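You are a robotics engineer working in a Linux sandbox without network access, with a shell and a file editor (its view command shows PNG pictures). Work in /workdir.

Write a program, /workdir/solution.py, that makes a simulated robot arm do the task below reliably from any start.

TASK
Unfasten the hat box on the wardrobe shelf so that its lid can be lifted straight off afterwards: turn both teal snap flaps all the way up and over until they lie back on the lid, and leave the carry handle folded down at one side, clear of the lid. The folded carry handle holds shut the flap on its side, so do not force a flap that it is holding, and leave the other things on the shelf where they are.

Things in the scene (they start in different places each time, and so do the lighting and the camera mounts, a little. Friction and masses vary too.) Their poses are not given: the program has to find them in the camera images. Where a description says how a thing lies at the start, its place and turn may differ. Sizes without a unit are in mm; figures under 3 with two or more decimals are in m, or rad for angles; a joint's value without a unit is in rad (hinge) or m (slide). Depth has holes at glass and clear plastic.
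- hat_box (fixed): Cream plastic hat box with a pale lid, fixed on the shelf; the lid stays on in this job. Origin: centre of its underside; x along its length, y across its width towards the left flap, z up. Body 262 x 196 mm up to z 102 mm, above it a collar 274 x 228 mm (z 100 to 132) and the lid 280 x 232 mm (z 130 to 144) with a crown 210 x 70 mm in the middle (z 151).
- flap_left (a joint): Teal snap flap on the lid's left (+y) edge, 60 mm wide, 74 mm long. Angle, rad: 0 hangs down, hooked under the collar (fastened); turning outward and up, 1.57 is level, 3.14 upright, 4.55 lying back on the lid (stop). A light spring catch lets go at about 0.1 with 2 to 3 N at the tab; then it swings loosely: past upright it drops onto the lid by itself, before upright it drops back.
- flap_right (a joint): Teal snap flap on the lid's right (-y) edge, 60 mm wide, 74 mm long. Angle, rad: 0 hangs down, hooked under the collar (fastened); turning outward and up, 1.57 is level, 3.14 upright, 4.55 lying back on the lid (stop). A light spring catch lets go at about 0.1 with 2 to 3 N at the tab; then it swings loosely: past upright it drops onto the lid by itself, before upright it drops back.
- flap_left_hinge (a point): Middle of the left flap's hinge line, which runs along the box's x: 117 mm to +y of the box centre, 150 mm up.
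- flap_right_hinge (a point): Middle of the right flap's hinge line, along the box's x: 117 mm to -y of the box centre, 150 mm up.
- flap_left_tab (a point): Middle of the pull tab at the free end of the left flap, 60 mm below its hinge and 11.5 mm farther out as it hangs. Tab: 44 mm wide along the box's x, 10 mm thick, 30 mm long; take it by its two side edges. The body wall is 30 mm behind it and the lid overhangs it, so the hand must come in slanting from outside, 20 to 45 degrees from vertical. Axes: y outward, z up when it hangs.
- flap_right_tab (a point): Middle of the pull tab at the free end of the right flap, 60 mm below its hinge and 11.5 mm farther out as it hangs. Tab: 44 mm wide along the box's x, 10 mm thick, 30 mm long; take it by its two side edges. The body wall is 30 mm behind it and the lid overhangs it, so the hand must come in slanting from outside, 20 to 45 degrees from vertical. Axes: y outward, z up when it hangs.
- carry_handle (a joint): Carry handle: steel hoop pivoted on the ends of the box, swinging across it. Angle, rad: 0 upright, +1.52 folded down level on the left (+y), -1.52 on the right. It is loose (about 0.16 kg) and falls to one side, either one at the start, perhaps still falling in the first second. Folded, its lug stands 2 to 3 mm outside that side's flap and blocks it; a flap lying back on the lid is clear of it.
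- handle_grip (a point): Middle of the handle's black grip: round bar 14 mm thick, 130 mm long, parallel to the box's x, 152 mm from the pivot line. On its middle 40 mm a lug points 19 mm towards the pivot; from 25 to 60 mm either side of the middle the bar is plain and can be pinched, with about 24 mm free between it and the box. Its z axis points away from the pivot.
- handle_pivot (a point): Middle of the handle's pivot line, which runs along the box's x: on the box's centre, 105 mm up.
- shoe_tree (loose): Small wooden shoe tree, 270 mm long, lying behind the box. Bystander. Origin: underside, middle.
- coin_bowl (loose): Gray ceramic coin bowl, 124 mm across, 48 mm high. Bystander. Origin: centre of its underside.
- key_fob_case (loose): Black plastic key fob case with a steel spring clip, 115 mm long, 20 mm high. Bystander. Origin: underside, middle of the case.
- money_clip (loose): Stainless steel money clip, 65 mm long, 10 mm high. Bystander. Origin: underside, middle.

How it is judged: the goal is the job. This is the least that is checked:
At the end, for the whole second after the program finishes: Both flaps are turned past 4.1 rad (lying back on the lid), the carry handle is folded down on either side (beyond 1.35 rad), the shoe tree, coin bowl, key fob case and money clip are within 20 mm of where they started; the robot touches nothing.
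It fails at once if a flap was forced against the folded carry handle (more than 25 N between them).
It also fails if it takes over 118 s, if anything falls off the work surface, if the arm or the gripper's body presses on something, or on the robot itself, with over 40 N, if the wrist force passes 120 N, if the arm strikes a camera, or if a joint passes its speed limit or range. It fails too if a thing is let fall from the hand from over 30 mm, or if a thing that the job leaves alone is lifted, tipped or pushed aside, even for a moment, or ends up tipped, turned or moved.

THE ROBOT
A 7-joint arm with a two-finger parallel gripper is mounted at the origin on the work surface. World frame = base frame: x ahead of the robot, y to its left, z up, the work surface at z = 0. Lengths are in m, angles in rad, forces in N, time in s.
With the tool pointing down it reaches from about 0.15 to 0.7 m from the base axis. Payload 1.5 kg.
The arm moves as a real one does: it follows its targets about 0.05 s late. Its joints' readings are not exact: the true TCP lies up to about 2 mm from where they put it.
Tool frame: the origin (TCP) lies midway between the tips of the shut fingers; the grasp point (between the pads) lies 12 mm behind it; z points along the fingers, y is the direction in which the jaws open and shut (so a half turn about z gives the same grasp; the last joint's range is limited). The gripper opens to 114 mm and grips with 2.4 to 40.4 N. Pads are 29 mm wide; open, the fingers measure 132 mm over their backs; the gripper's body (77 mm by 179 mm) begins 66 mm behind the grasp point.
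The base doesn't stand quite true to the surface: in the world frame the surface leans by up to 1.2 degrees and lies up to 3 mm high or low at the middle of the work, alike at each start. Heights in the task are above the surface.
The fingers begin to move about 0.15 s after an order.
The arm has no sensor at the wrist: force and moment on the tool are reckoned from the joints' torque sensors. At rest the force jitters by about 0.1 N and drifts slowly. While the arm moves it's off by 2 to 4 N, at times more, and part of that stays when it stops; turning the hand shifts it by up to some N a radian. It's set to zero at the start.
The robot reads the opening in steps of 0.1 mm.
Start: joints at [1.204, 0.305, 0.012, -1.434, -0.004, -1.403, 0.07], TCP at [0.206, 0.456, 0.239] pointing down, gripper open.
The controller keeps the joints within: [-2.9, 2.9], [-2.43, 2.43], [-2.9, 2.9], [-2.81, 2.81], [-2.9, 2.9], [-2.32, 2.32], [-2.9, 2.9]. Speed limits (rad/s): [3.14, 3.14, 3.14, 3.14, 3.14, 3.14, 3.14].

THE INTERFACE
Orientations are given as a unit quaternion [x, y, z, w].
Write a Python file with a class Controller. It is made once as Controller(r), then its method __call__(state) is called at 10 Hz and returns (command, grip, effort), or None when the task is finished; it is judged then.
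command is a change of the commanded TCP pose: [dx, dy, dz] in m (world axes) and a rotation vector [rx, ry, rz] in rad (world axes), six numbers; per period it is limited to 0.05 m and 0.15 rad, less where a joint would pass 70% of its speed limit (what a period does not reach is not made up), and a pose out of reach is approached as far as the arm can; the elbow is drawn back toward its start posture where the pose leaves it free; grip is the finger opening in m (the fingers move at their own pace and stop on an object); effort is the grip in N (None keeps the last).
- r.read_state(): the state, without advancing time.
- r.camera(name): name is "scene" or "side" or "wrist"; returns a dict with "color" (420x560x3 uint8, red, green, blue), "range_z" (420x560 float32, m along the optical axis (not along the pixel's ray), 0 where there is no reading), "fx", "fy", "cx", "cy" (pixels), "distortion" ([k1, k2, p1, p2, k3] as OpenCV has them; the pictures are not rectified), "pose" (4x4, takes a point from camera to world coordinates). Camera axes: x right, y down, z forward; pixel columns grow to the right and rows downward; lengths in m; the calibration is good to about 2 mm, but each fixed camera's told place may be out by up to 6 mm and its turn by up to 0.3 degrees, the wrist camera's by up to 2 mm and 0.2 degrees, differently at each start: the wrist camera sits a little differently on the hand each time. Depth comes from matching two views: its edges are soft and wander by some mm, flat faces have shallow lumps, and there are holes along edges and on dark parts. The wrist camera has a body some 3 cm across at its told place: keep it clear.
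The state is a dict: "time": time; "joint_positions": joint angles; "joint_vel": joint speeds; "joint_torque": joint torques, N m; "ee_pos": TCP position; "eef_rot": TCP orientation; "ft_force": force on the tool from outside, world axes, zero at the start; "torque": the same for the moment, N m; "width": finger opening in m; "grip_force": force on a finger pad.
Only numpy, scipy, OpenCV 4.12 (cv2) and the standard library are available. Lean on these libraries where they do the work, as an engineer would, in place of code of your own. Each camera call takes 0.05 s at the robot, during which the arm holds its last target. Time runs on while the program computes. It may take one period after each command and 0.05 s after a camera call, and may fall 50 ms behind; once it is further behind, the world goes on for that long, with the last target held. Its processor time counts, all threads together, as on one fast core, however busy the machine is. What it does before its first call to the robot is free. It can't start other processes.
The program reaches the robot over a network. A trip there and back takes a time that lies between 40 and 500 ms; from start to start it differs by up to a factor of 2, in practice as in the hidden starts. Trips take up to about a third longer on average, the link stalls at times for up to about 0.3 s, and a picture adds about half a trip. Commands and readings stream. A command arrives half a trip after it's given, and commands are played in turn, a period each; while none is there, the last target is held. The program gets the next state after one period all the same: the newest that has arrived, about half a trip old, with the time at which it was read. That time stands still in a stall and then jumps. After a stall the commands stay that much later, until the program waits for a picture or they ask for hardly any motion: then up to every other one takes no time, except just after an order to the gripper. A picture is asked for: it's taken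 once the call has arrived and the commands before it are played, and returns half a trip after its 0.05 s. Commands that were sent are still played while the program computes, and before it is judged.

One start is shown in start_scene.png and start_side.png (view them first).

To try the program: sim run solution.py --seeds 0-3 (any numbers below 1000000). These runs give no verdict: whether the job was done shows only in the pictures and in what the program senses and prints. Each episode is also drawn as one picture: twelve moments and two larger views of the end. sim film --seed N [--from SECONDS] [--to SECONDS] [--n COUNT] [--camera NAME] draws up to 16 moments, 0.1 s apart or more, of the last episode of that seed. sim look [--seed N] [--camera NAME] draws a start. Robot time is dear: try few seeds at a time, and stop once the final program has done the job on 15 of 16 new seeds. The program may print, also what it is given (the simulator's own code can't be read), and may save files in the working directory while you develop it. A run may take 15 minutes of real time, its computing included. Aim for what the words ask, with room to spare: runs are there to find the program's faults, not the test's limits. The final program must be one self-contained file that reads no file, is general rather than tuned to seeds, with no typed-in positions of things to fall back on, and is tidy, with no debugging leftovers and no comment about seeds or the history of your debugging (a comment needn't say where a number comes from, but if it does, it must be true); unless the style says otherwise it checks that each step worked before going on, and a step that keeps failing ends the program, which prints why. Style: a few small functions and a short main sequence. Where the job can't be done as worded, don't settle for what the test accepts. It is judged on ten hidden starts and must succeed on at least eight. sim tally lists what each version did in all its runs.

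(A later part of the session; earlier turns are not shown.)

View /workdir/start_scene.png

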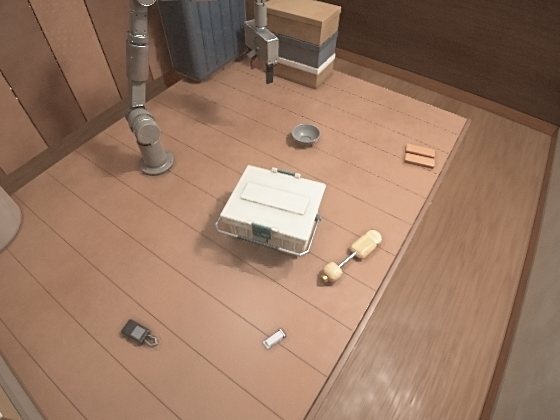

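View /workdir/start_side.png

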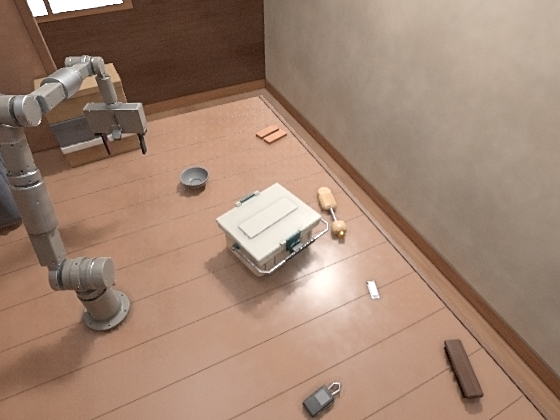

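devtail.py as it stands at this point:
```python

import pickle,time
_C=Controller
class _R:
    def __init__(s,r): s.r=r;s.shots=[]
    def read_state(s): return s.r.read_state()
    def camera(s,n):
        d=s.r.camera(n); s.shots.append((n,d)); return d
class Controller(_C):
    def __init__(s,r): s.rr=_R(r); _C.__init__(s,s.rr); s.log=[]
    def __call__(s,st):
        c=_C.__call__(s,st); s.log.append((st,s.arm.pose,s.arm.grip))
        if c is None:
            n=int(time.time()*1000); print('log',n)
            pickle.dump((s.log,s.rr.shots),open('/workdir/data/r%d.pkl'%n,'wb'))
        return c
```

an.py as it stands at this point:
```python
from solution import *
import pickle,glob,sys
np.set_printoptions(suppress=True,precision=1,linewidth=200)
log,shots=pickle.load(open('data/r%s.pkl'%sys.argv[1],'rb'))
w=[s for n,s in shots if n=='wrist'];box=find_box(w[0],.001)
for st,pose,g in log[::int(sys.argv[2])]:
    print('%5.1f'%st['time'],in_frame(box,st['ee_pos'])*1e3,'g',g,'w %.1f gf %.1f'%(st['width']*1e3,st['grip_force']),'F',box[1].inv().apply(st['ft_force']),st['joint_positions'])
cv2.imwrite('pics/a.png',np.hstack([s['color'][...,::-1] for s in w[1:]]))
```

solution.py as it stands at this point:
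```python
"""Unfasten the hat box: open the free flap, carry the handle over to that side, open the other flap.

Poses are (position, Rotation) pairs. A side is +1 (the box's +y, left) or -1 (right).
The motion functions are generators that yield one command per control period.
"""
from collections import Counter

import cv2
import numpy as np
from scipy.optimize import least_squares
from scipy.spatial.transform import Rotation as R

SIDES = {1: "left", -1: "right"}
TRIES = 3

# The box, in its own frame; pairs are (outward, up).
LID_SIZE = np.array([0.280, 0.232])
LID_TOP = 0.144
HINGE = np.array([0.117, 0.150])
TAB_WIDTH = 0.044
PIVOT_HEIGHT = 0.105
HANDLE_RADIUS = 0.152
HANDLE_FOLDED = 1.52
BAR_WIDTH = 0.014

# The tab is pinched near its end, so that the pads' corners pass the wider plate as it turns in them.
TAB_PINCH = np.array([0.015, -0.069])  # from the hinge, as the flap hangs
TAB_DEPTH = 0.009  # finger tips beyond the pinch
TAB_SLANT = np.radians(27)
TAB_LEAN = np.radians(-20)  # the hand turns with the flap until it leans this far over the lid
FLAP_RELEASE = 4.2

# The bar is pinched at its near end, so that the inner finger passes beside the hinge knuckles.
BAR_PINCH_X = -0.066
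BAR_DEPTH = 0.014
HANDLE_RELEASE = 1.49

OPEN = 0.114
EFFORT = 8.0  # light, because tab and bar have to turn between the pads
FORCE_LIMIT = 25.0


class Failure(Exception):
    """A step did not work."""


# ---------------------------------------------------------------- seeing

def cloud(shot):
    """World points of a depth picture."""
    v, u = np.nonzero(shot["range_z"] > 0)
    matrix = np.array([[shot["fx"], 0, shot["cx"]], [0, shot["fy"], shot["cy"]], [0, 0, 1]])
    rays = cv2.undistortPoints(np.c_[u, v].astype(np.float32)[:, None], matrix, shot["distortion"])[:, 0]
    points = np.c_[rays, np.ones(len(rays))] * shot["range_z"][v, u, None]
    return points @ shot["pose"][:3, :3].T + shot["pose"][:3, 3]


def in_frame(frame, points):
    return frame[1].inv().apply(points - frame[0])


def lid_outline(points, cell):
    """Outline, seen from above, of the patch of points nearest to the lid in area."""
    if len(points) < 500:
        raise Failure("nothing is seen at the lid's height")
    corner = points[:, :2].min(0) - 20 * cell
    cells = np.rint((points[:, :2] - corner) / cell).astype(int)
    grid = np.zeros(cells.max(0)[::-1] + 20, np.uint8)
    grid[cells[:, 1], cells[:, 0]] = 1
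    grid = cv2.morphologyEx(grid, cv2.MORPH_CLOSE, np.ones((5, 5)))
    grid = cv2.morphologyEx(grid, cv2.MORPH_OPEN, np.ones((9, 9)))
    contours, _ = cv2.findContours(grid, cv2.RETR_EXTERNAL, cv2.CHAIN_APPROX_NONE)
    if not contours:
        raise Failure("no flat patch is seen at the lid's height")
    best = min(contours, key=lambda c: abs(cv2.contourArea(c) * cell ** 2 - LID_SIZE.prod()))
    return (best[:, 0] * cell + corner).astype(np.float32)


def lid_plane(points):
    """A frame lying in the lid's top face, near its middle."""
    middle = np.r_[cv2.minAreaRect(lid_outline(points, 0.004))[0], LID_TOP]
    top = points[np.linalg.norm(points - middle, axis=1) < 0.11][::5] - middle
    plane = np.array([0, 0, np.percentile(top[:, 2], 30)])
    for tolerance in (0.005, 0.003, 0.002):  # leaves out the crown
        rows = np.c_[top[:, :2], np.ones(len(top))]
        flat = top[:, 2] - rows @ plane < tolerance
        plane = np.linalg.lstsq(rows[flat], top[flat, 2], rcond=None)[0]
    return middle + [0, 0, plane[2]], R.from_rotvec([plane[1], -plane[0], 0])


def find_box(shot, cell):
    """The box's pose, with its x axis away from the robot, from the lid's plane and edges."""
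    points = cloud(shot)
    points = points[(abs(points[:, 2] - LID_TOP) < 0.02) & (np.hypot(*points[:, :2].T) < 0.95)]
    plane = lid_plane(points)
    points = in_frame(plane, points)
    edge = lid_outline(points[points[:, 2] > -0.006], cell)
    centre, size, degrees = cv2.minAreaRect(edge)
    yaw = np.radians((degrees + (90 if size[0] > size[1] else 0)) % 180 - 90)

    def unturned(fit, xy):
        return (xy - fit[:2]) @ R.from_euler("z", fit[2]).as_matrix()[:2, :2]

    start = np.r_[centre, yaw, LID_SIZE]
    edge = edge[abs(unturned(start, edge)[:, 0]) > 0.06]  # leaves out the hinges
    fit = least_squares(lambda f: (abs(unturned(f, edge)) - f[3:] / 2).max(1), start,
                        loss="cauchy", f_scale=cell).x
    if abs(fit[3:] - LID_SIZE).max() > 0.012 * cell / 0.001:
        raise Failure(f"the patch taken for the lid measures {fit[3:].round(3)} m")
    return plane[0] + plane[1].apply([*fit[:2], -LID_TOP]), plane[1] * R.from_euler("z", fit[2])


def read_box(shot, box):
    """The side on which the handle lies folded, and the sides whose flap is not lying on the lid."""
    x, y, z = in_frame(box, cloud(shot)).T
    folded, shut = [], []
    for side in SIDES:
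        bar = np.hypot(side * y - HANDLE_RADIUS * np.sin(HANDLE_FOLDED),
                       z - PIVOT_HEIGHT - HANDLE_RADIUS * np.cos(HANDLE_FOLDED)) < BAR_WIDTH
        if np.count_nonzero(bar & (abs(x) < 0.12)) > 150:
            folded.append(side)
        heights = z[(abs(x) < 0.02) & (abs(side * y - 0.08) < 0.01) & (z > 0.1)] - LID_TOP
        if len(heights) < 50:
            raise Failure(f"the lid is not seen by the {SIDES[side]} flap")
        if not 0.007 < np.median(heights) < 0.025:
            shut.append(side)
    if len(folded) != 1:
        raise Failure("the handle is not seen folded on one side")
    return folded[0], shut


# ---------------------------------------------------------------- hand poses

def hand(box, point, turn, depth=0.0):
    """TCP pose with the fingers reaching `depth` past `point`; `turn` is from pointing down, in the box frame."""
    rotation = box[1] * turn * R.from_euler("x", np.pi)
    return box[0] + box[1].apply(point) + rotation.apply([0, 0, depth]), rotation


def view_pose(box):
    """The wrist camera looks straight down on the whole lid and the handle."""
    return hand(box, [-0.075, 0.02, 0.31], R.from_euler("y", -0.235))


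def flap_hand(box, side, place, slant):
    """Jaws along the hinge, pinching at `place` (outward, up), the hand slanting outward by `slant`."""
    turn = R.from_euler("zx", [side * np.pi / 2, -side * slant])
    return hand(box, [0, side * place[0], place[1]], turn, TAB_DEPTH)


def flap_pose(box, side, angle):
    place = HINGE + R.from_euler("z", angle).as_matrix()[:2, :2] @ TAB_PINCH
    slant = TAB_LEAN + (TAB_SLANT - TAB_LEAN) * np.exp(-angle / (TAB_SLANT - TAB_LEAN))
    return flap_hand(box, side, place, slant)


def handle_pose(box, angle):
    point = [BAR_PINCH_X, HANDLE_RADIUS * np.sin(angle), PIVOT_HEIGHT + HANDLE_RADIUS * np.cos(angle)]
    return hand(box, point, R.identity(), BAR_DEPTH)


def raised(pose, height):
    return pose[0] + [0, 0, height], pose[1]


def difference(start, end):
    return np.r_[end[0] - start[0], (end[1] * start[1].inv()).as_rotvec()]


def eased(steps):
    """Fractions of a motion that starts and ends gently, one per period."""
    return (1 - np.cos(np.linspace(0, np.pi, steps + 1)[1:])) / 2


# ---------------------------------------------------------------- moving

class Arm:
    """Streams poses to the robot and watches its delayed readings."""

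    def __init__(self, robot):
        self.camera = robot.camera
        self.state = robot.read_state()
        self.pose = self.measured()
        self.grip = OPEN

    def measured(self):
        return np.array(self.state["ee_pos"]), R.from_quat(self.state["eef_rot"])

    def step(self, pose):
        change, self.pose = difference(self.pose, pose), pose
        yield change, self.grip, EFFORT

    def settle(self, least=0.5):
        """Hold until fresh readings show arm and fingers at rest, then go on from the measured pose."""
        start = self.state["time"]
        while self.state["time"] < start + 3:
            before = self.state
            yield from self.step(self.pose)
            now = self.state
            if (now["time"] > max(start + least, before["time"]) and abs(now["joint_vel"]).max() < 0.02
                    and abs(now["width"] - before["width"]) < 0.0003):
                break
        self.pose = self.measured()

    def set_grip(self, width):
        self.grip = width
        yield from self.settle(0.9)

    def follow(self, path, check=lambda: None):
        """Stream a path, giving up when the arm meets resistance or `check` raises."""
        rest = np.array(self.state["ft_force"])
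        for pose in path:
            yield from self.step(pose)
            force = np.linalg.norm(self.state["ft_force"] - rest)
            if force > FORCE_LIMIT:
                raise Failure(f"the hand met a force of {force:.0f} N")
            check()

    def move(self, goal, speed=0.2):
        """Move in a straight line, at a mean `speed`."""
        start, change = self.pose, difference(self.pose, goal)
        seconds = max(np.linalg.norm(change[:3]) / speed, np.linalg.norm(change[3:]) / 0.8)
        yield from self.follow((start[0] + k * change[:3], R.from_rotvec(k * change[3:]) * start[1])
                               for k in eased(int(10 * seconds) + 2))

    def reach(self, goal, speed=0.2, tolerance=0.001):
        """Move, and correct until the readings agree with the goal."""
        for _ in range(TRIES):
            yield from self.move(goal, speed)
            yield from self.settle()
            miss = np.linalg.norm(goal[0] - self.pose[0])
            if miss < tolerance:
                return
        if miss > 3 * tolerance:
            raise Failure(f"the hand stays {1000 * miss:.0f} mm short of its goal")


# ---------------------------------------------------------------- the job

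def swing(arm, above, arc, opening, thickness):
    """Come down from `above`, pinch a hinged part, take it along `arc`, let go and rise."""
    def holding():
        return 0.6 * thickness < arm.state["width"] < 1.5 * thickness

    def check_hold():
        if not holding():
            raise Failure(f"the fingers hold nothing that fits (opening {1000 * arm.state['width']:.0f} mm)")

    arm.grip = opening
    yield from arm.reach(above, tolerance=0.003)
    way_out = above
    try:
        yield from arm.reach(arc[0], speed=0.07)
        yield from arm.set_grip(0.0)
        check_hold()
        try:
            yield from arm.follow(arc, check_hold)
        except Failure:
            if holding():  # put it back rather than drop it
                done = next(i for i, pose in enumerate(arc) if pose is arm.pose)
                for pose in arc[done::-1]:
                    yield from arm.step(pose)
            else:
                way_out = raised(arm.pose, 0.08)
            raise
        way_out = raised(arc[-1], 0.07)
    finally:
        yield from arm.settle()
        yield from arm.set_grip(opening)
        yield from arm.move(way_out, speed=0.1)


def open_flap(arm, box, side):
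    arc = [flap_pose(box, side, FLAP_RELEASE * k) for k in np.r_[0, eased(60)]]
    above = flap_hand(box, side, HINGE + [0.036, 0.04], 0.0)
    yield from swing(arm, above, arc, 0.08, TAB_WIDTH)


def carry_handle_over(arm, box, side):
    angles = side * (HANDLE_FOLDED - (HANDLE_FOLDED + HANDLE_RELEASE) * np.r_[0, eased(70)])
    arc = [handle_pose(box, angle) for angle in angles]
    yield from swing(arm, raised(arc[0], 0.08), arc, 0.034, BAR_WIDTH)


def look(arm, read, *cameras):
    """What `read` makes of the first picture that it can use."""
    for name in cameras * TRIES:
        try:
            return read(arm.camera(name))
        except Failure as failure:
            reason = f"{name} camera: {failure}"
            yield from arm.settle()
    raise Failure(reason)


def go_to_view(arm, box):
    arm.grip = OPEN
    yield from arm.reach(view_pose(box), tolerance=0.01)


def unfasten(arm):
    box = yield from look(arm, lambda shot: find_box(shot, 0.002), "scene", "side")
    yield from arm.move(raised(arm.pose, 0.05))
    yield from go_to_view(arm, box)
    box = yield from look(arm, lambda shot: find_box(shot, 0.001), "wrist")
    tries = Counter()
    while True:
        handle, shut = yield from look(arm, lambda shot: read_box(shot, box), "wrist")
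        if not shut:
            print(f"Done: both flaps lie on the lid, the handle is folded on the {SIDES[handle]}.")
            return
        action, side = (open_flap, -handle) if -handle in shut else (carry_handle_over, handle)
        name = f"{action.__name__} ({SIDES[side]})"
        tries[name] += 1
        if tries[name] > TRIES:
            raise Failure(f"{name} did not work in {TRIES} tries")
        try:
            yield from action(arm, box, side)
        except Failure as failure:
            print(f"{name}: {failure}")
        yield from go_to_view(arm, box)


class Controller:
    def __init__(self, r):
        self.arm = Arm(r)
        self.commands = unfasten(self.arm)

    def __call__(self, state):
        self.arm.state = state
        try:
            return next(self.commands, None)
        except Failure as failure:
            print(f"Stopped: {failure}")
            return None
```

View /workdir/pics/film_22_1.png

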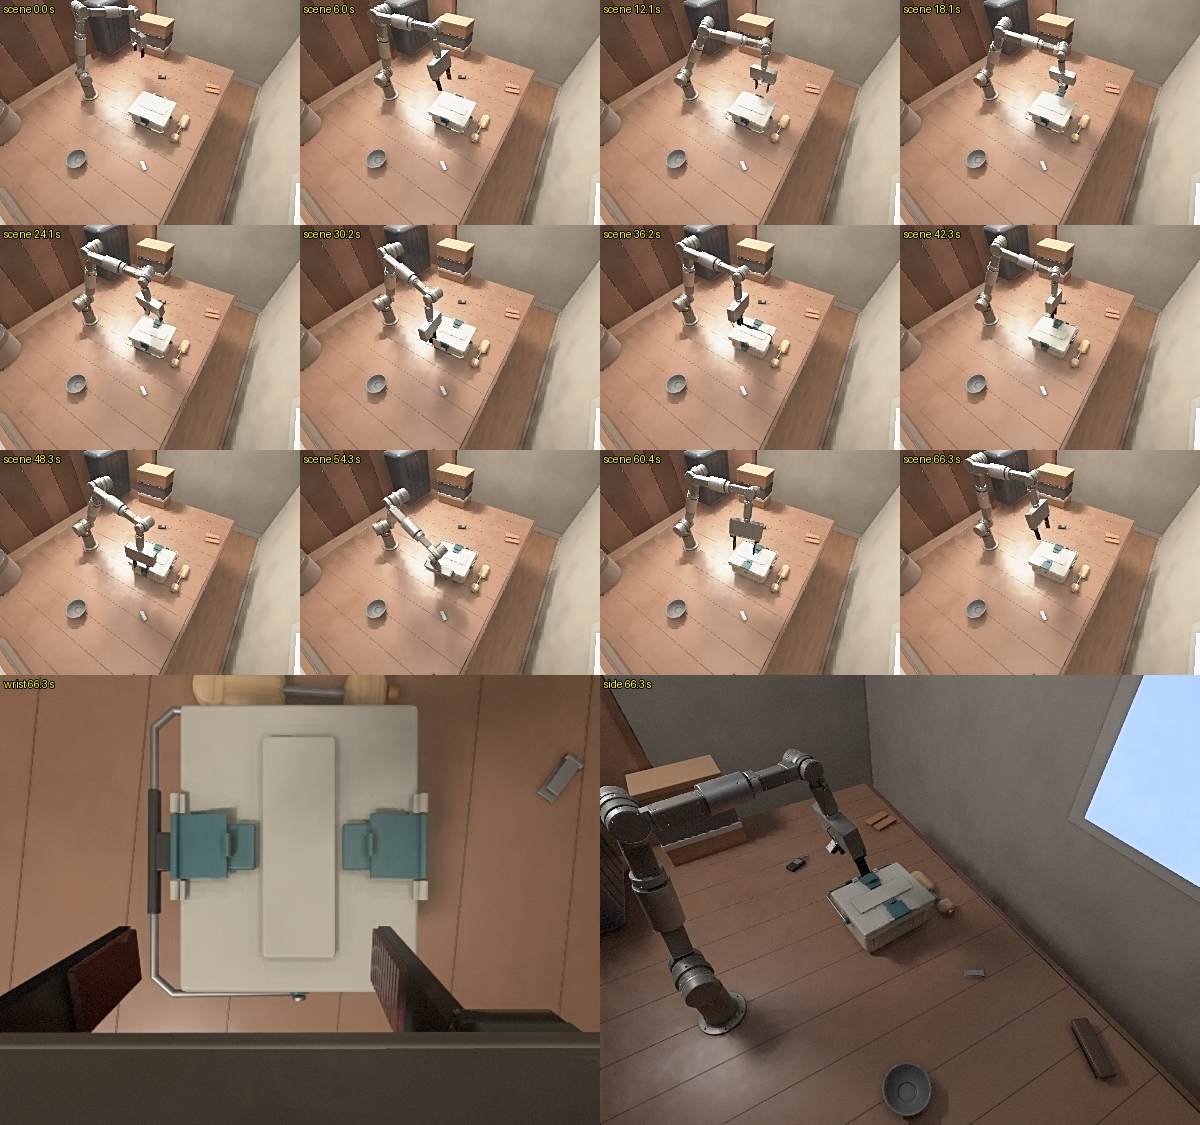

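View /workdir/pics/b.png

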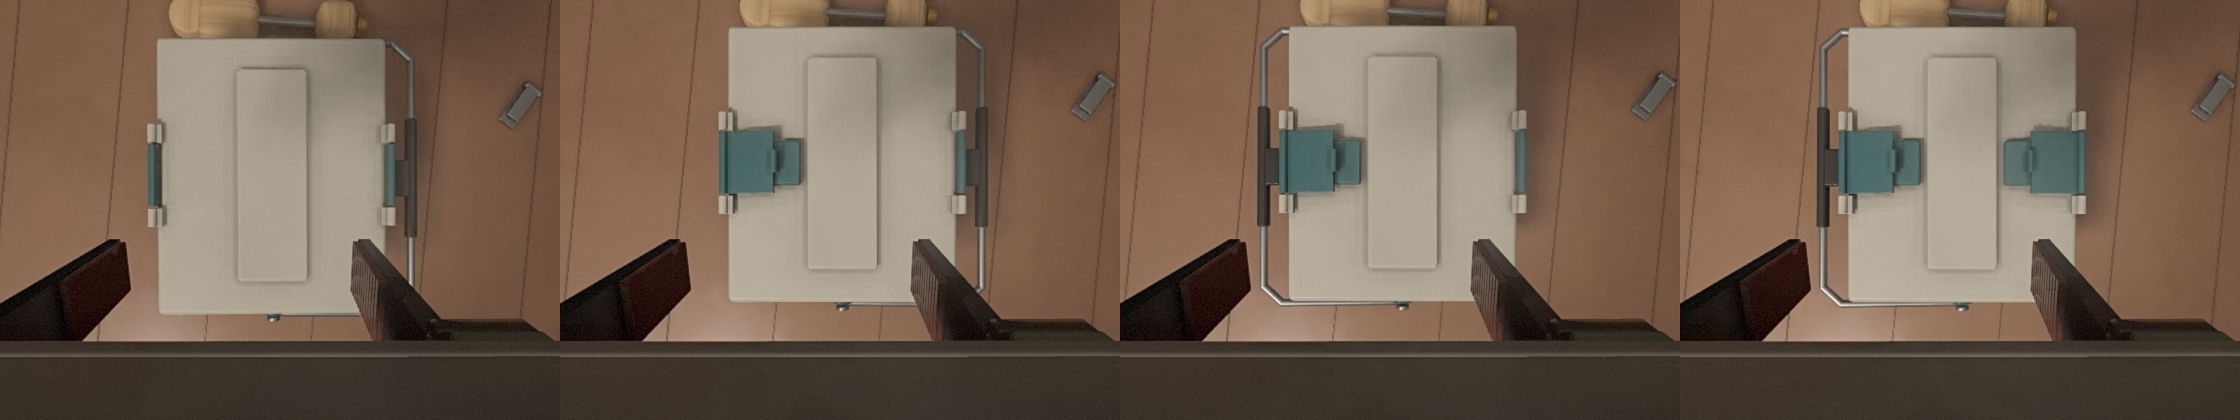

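```bash
cd /workdir; sim film --seed 1 --from 52.6 --to 58.6 --n 16 --camera wrist;  sim film --seed 1 --from 15.2 --to 22.4 --n 16 --camera wrist
```

```text
picture: /workdir/pics/part_0_1.png
picture: /workdir/pics/part_1_1.png
```

View /workdir/pics/part_0_1.png

View /workdir/pics/part_1_1.png

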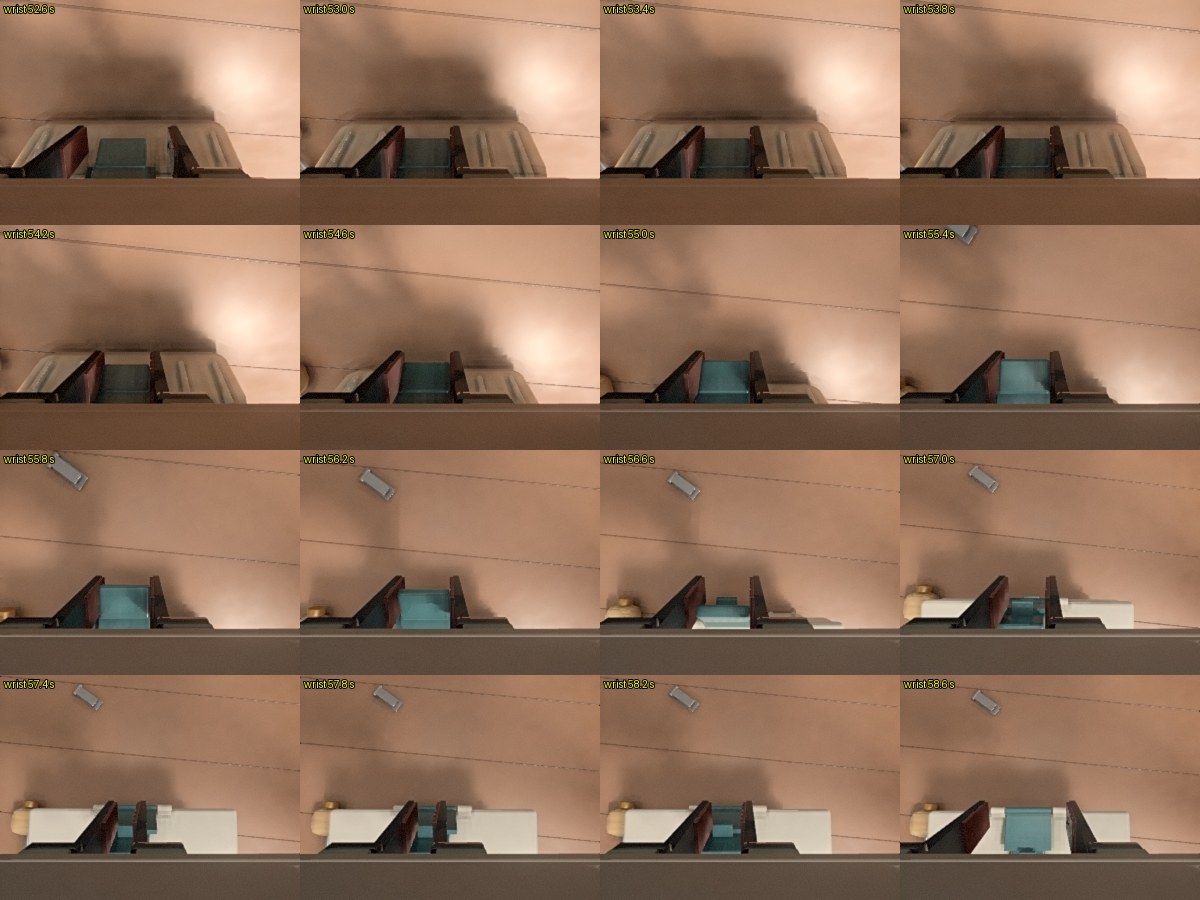

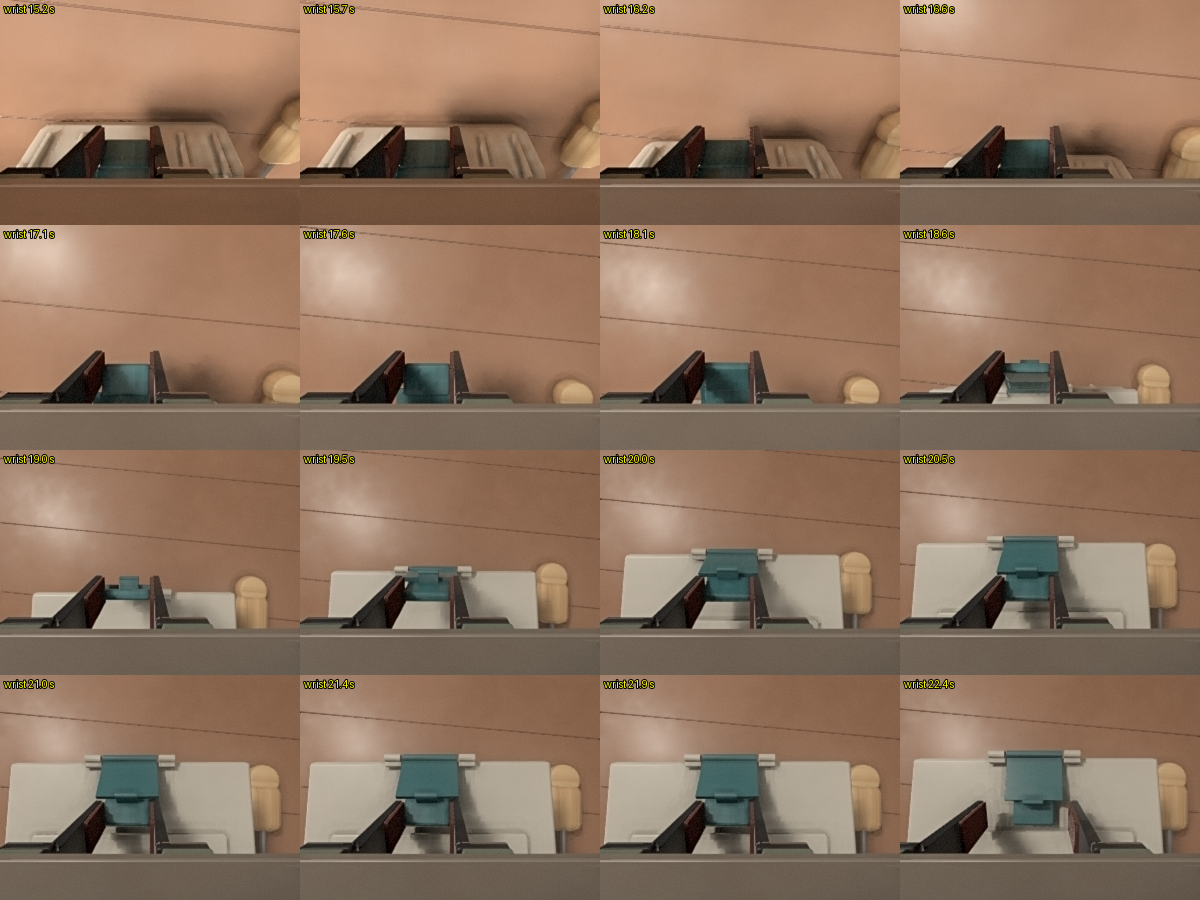

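```bash
cd /workdir; python3 - <<'E'
s=open('solution.py').read()
def rep(a,b):
    global s
    assert s.count(a)==1,a
    s=s.replace(a,b)
rep("np.radians(-20)","np.radians(-30)")
rep("EFFORT = 8.0","EFFORT = 5.0")
rep('''        """Hold until fresh readings show arm and fingers at rest, then go on from the measured pose."""''','''        """Hold until fresh readings show hand and fingers at rest."""''')
rep('''            if (now["time"] > max(start + least, before["time"]) and abs(now["joint_vel"]).max() < 0.02
                    and abs(now["width"] - before["width"]) < 0.0003):
                break
        self.pose = self.measured()
''','''            motion = np.linalg.norm(now["ee_pos"] - before["ee_pos"]) + abs(now["width"] - before["width"])
            if now["time"] > max(start + least, before["time"]) and motion < 0.0003:
                return
''')
rep('''            yield from self.settle()
            miss''','''            yield from self.settle()
            self.pose = self.measured()
            miss''')
rep('''        check_hold()
        try:
''','''        check_hold()
        jaws = arc[0][1].apply([0, 1, 0])  # the pinch draws the hand along these to the part's true middle
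        shift = jaws * (jaws @ (arm.measured()[0] - arm.pose[0]))
        arc = [(position + shift, rotation) for position, rotation in arc]
        try:
''')
open('solution.py','w').write(s)
s=open('devtail.py').read()
rep("        c=_C.__call__(s,st);","""        g=s.arm.grip
        c=_C.__call__(s,st)
        if g==0 and s.arm.grip>0: s.rr.shots.append(('rel',s.rr.r.camera('wrist')))
        pass;""")
open('devtail.py','w').write(s)
E
cat > sm.py <<'E'
from solution import *
import pickle,sys,re
np.set_printoptions(suppress=True,precision=1,linewidth=200)
txt=sys.stdin.read(); print(re.sub(r'seed \d+ drawn.*\n','',txt).replace("(forces smoothed over 0.04 s; joint_speed as a share of its limit)",""))
rows=[]
for seed,n in re.findall(r'seed (\d+): (?:.|\n)*?log (\d+)',txt):
    log,shots=pickle.load(open('data/r%s.pkl'%n,'rb'))
    w=[s for k,s in shots if k=='wrist'];box=find_box(w[0],.001);rel=[s for k,s in shots if k=='rel']
    q=np.array([l[0]['joint_positions'] for l in log])
    print('seed',seed,'box',box[0]*1e3,'yaw %.0f'%box[1].as_euler('xyz',degrees=True)[2],'|q|max',abs(q).max(0),'elbow',abs(q[:,3]).min().round(2))
    g=np.array([l[2] for l in log])==0;ed=np.flatnonzero(np.diff(g))+1
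    for k,(a,b) in enumerate(zip(ed[::2],ed[1::2])):
        L=log[a:b];F=np.array([box[1].inv().apply(l[0]['ft_force']-L[0][0]['ft_force']) for l in L]);W=np.array([l[0]['width'] for l in L])[14:]*1e3
        P=np.array([in_frame(box,l[0]['ee_pos']) for l in L])*1e3
        s='  shift %s Fmin %s Fmax %s w %.1f-%.1f end %s'%(P[12]-P[0],F.min(0),F.max(0),W.min(),W.max(),P[-1])
        if k<len(rel):
            p=in_frame(box,cloud(rel[k]));side=np.sign(P[-1][1])
            if W.max()>30:
                y=side*p[:,1]-.117;z=p[:,2]-.15;r=np.hypot(y,z);m=(abs(p[:,0])<.016)&(r>.02)&(r<.04)&(z>0)
                s+=' flap %.2f'%(np.median(np.arctan2(y[m],-z[m])%(2*np.pi))+.02)
            else:
                m=(p[:,0]>-.03)&(p[:,0]<.06)&(abs(side*p[:,1]-.152)<.005)&(p[:,2]>.1)&(p[:,2]<.16)
                if m.any(): s+=' bar z %.1f'%(np.median(p[m,2])*1e3-6)
        print(s)
    im=cv2.resize(w[-1]['color'][:340,100:460,::-1],None,fx=1,fy=1).copy();cv2.putText(im,seed,(5,25),0,.8,(255,255,255),2);rows.append(im)
while len(rows)%4: rows.append(rows[0]*0)
cv2.imwrite('pics/ends.png',np.vstack([np.hstack(rows[i:i+4]) for i in range(0,len(rows),4)]))
E
cat solution.py devtail.py > dev.py; sim run dev.py --seeds 0-3 | python3 sm.py
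```

```text
seed 0: ran (63.18 s)
  peaks : {'wrist_N': 12.29, 'joint_speed': 0.49}
  printed:
    Done: both flaps lie on the lid, the handle is folded on the right.
    log 1799216370560
seed 1: ran (61.61 s)
  peaks : {'wrist_N': 11.17, 'joint_speed': 0.47}
  printed:
    Done: both flaps lie on the lid, the handle is folded on the left.
    log 1799216378415
seed 2: ran (62.48 s)
  peaks : {'wrist_N': 10.97, 'joint_speed': 0.46}
  printed:
    Done: both flaps lie on the lid, the handle is folded on the right.
    log 1799216385352
seed 3: ran (64.25 s)
  peaks : {'wrist_N': 10.37, 'joint_speed': 0.52}
  printed:
    Done: both flaps lie on the lid, the handle is folded on the left.
    log 1799216379865
4 run

seed 0 box [517.2  84.9   2.7] yaw 18 |q|max [1.2 0.7 0.4 1.8 0.5 1.5 2. ] elbow 1.27
  shift [2.4 0.6 0.2] Fmin [-0.8 -6.  -7.9] Fmax [9.8 2.7 3.8] w 44.0-44.1 end [  2.1 -56.3 168.7] flap 4.21
  shift [-1.1 -0.8 -0.2] Fmin [-6.  -2.  -3.4] Fmax [7.2 5.1 5.5] w 13.8-13.8 end [ -66.3 -151.8  103.2] bar z 114.9
  shift [ 2.2 -0.  -0.3] Fmin [-0.2 -3.  -3.2] Fmax [7.7 6.7 3.3] w 44.0-44.0 end [  2.3  57.5 164.4] flap 4.30
seed 1 box [585.5  75.1   3.4] yaw 6 |q|max [1.2 0.8 0.3 1.5 0.4 1.5 1.9] elbow 1.14
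  shift [3.1 0.7 0. ] Fmin [ -9.4  -5.3 -12.1] Fmax [5.7 2.  2.7] w 44.0-44.1 end [  2.6  56.7 170.1] flap 4.25
  shift [-0.1 -1.2 -0.4] Fmin [-5.3 -5.7 -4. ] Fmax [3.8 1.4 8.2] w 13.8-13.8 end [-65.2 149.8 103.6] bar z 116.5
  shift [ 3.1 -2.  -1.3] Fmin [ -6.   -2.1 -10.2] Fmax [7.  4.2 0.7] w 44.0-44.0 end [  2.6 -54.3 164.9] flap 4.25
seed 2 box [610.6 -34.4  -0.2] yaw -6 |q|max [1.2 0.9 0.4 1.5 0.4 1.5 1.9] elbow 1.06
  shift [ 4.   0.1 -0.7] Fmin [-2.  -5.8 -5.4] Fmax [6.9 4.6 3.7] w 44.0-44.1 end [  3.3 -56.9 164.7] flap 4.29
  shift [-0.8 -0.1 -0.1] Fmin [-7.1 -0.6 -5.7] Fmax [8.  4.5 3.1] w 13.8-13.8 end [ -65.8 -151.1  103.2] bar z 116.9
  shift [ 2.7  0.6 -0.2] Fmin [ -8.3  -4.2 -10.2] Fmax [6.1 5.3 4. ] w 44.0-44.1 end [  2.9  57.1 170.2] flap 4.23
seed 3 box [513.4 -43.2   1.4] yaw 15 |q|max [1.2 0.8 0.5 1.9 0.5 1.6 2.1] elbow 1.15
  shift [ 1.5  0.5 -0.3] Fmin [-5.9 -4.2 -3.6] Fmax [4.5 6.1 2. ] w 44.0-44.1 end [  1.5  54.8 164.8] flap 4.26
  shift [ 0.3 -0.2  0.3] Fmin [-6.8 -5.8 -4.9] Fmax [4.3 1.5 6.1] w 13.8-13.8 end [-65.9 150.6 103.4] bar z 113.4
  shift [ 1.7  0.2 -1.2] Fmin [ -0.1  -4.2 -11.9] Fmax [6.7 5.1 0. ] w 44.0-44.3 end [  1.1 -61.3 170.2] flap 4.23
```

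```bash
cd /workdir; cat > an2.py <<'E'
from solution import *
import pickle,sys
np.set_printoptions(suppress=True,precision=1,linewidth=200)
log,shots=pickle.load(open('data/r%s.pkl'%sys.argv[1],'rb'))
w=[s for n,s in shots if n=='wrist'];box=find_box(w[0],.001)
g=np.array([l[2] for l in log])==0;ed=np.flatnonzero(np.diff(g))+1;k=int(sys.argv[2])
a,b=ed[2*k],ed[2*k+1];F0=log[a][0]['ft_force']
for st,pose,_ in log[a+6:b+14:3]:
    Q=R.from_quat(st['eef_rot']);p=in_frame(box,st['ee_pos']-Q.apply([0,0,TAB_DEPTH]));s=np.sign(p[1]);v=np.array([s*p[1],p[2]])-HINGE
    F=box[1].inv().apply(st['ft_force']-F0);f=np.array([s*F[1],F[2]]);u=v/np.linalg.norm(v);t=np.array([-u[1],u[0]])
    print('%.1f th %.2f r %.1f x %.1f Fx %.1f Fr %.1f Ft %.1f w %.1f gf %.1f'%(st['time'],(np.arctan2(v[0],-v[1]))%(2*np.pi)-.214,np.linalg.norm(v)*1e3,p[0]*1e3,F[0],f@u,f@t,st['width']*1e3,st['grip_force']),np.degrees(box[1].inv().apply(Q.apply([0,1,0]))[1:]))
E
python3 an2.py 1799216379865 2; echo; python3 an2.py 1799216378415 0; sim film --seed 3 --from 53 --to 61 --n 16 --camera wrist
```

```text
50.0 th -0.01 r 72.2 x -0.1 Fx 0.3 Fr 1.8 Ft -0.6 w 63.1 gf 0.0 [0.  0.1]
50.3 th -0.00 r 71.7 x 2.3 Fx 3.6 Fr 4.6 Ft -1.6 w 44.1 gf 5.0 [ 0.1 -0.2]
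50.6 th -0.00 r 71.7 x 2.2 Fx 5.6 Fr 6.6 Ft -1.1 w 44.1 gf 5.0 [ 0.2 -0.2]
50.9 th -0.00 r 71.6 x 2.2 Fx 4.1 Fr 8.1 Ft -2.7 w 44.2 gf 5.0 [ 0.2 -0.1]
51.2 th 0.02 r 71.0 x 2.1 Fx 4.7 Fr 10.5 Ft -5.4 w 44.3 gf 5.0 [-0.  0.]
51.5 th 0.20 r 70.7 x 2.1 Fx 4.0 Fr 7.5 Ft -2.0 w 44.3 gf 5.0 [ 0.2 -0.2]
51.8 th 0.37 r 70.4 x 2.0 Fx 5.5 Fr 6.6 Ft -3.0 w 44.3 gf 5.0 [ 0.3 -0.2]
52.1 th 0.58 r 69.9 x 2.0 Fx 4.6 Fr 5.4 Ft -3.1 w 44.2 gf 5.0 [ 0.3 -0.3]
52.4 th 0.82 r 69.2 x 2.0 Fx 3.8 Fr 1.6 Ft -2.6 w 44.1 gf 5.0 [ 0.2 -0.3]
52.7 th 1.05 r 68.6 x 1.9 Fx 4.3 Fr -0.5 Ft -2.8 w 44.0 gf 5.0 [ 0.  -0.1]
53.0 th 1.34 r 67.9 x 1.8 Fx 4.0 Fr -3.0 Ft -3.3 w 44.0 gf 5.0 [-0.  0.]
53.3 th 1.66 r 67.2 x 1.7 Fx 3.6 Fr -5.0 Ft -2.7 w 44.0 gf 5.0 [0. 0.]
53.6 th 1.98 r 67.0 x 1.5 Fx 3.5 Fr -6.5 Ft -3.4 w 44.0 gf 6.4 [0.1 0.1]
53.9 th 2.32 r 68.5 x 1.4 Fx 5.0 Fr -9.2 Ft -1.7 w 44.0 gf 5.2 [0. 0.]
54.2 th 2.64 r 70.1 x 1.2 Fx 4.0 Fr -9.1 Ft -1.2 w 44.0 gf 5.0 [ 0.1 -0. ]
54.5 th 2.92 r 71.6 x 1.1 Fx 5.6 Fr -8.7 Ft -1.6 w 44.0 gf 5.0 [ 0.1 -0.1]
54.8 th 3.17 r 71.9 x 0.9 Fx 5.4 Fr -7.9 Ft -0.9 w 44.0 gf 5.0 [ 0.2 -0.2]
55.1 th 3.38 r 71.3 x 0.9 Fx 6.1 Fr -6.7 Ft 0.1 w 44.0 gf 5.0 [ 0.3 -0.3]
55.4 th 3.57 r 70.0 x 0.9 Fx 4.8 Fr -6.0 Ft 0.2 w 44.0 gf 5.0 [ 0.3 -0.5]
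55.7 th 3.71 r 69.1 x 0.8 Fx 5.2 Fr -4.5 Ft -0.1 w 44.0 gf 5.0 [ 0.4 -0.9]
56.0 th 3.85 r 67.9 x 0.9 Fx 4.6 Fr -2.8 Ft 0.1 w 44.0 gf 5.0 [ 0.3 -0.9]
56.3 th 4.00 r 66.8 x 1.0 Fx 3.8 Fr -4.8 Ft 0.9 w 44.0 gf 5.0 [ 0.3 -0.7]
56.6 th 4.05 r 66.4 x 1.0 Fx 5.2 Fr -2.6 Ft -0.0 w 44.0 gf 5.0 [ 0.3 -0.6]
56.9 th 4.05 r 66.4 x 1.0 Fx 5.4 Fr -2.5 Ft -0.1 w 44.0 gf 5.0 [ 0.3 -0.6]
57.6 th 4.07 r 66.3 x 1.0 Fx 5.0 Fr -2.7 Ft -0.7 w 44.0 gf 5.0 [ 0.3 -0.6]
57.9 th 4.07 r 66.4 x 0.9 Fx 5.6 Fr -3.2 Ft -1.0 w 44.2 gf 1.8 [ 0.4 -0.6]
58.2 th 4.17 r 70.2 x -0.2 Fx 0.4 Fr 1.3 Ft 1.0 w 74.0 gf 0.0 [0.1 0. ]
58.5 th 4.20 r 70.6 x 0.6 Fx -0.0 Fr 0.5 Ft 1.2 w 80.0 gf 0.0 [0.  0.1]
58.8 th 4.21 r 70.7 x 0.8 Fx -1.0 Fr 0.9 Ft 2.1 w 80.0 gf 0.0 [0.  0.1]

10.4 th -0.00 r 70.6 x -0.2 Fx -0.5 Fr 1.0 Ft -1.6 w 51.9 gf 0.0 [-0.1 -0. ]
10.7 th -0.00 r 70.7 x 2.4 Fx 5.7 Fr 3.7 Ft -0.2 w 44.0 gf 5.0 [0.1 0.3]
11.0 th -0.00 r 70.6 x 2.5 Fx 1.0 Fr 2.4 Ft -1.4 w 44.0 gf 5.0 [-0.1 -0. ]
11.3 th 0.00 r 70.7 x 2.6 Fx -1.3 Fr -0.9 Ft -2.6 w 44.0 gf 5.0 [-0.5 -0.1]
11.6 th 0.06 r 70.7 x 2.6 Fx -2.5 Fr -0.0 Ft -3.8 w 44.1 gf 5.1 [-0.3 -0.2]
11.9 th 0.25 r 70.9 x 2.6 Fx -2.8 Fr -2.1 Ft -4.3 w 44.1 gf 5.0 [ 0.4 -0.1]
12.2 th 0.39 r 70.8 x 2.5 Fx -2.8 Fr -0.8 Ft -5.1 w 44.1 gf 5.0 [ 0.1 -0.2]
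12.5 th 0.60 r 71.0 x 2.4 Fx -3.2 Fr -1.4 Ft -3.5 w 44.1 gf 5.0 [ 0.1 -0.2]
12.8 th 0.85 r 71.1 x 2.3 Fx -4.4 Fr -1.2 Ft -5.2 w 44.1 gf 5.0 [ 0.1 -0.2]
13.1 th 1.12 r 71.3 x 2.2 Fx -3.6 Fr -1.8 Ft -5.2 w 44.0 gf 5.0 [ 0.2 -0.1]
13.4 th 1.43 r 71.4 x 2.1 Fx -2.7 Fr -4.1 Ft -3.6 w 44.0 gf 5.0 [ 0.1 -0.1]
13.7 th 1.75 r 71.5 x 2.1 Fx -3.9 Fr -3.3 Ft -2.0 w 44.0 gf 5.0 [ 0.  -0.2]
14.0 th 2.08 r 71.4 x 2.1 Fx -5.8 Fr -3.0 Ft -1.3 w 44.0 gf 5.0 [-0.  -0.2]
14.3 th 2.41 r 71.0 x 2.0 Fx -6.4 Fr -4.3 Ft -0.8 w 44.0 gf 5.0 [ 0.  -0.2]
14.6 th 2.74 r 70.3 x 2.1 Fx -5.1 Fr -5.4 Ft 0.6 w 44.0 gf 5.0 [ 0.  -0.2]
14.9 th 3.04 r 70.9 x 2.2 Fx -6.5 Fr -12.1 Ft 1.4 w 44.0 gf 5.0 [-0.  -0.1]
15.2 th 3.27 r 73.2 x 2.3 Fx -6.7 Fr -9.3 Ft 2.4 w 44.0 gf 5.0 [0.1 0.1]
15.5 th 3.49 r 72.9 x 2.3 Fx -6.6 Fr -5.2 Ft 3.7 w 44.0 gf 5.0 [0.1 0.1]
15.8 th 3.70 r 72.2 x 2.4 Fx -7.6 Fr -5.7 Ft 2.7 w 44.0 gf 5.0 [0.1 0.2]
16.1 th 3.86 r 71.5 x 2.5 Fx -8.2 Fr -1.2 Ft 3.1 w 44.0 gf 5.0 [0.1 0.2]
16.4 th 3.99 r 70.9 x 2.5 Fx -8.3 Fr -1.1 Ft 3.2 w 44.0 gf 5.0 [0.1 0.2]
16.7 th 4.06 r 70.6 x 2.5 Fx -8.7 Fr -1.4 Ft 1.5 w 44.0 gf 5.0 [0.1 0.2]
17.0 th 4.09 r 70.5 x 2.6 Fx -8.8 Fr -0.8 Ft 2.7 w 44.0 gf 5.0 [0.1 0.2]
17.3 th 4.09 r 70.5 x 2.6 Fx -9.0 Fr -0.7 Ft 2.3 w 44.0 gf 5.0 [0.1 0.2]
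17.8 th 4.09 r 70.5 x 2.6 Fx -8.6 Fr -1.0 Ft 2.3 w 44.0 gf 5.0 [0.1 0.2]
18.1 th 4.12 r 73.6 x 10.4 Fx 2.0 Fr 1.4 Ft 3.4 w 61.7 gf 0.0 [-0.6  1.5]
18.4 th 4.19 r 73.9 x 6.1 Fx -2.0 Fr 2.3 Ft 3.5 w 79.9 gf 0.0 [-0.5  0.5]
18.7 th 4.20 r 71.3 x 4.2 Fx -0.0 Fr 2.1 Ft 4.2 w 80.0 gf 0.0 [-0.2  0.1]
picture: /workdir/pics/part_2_3.png
```

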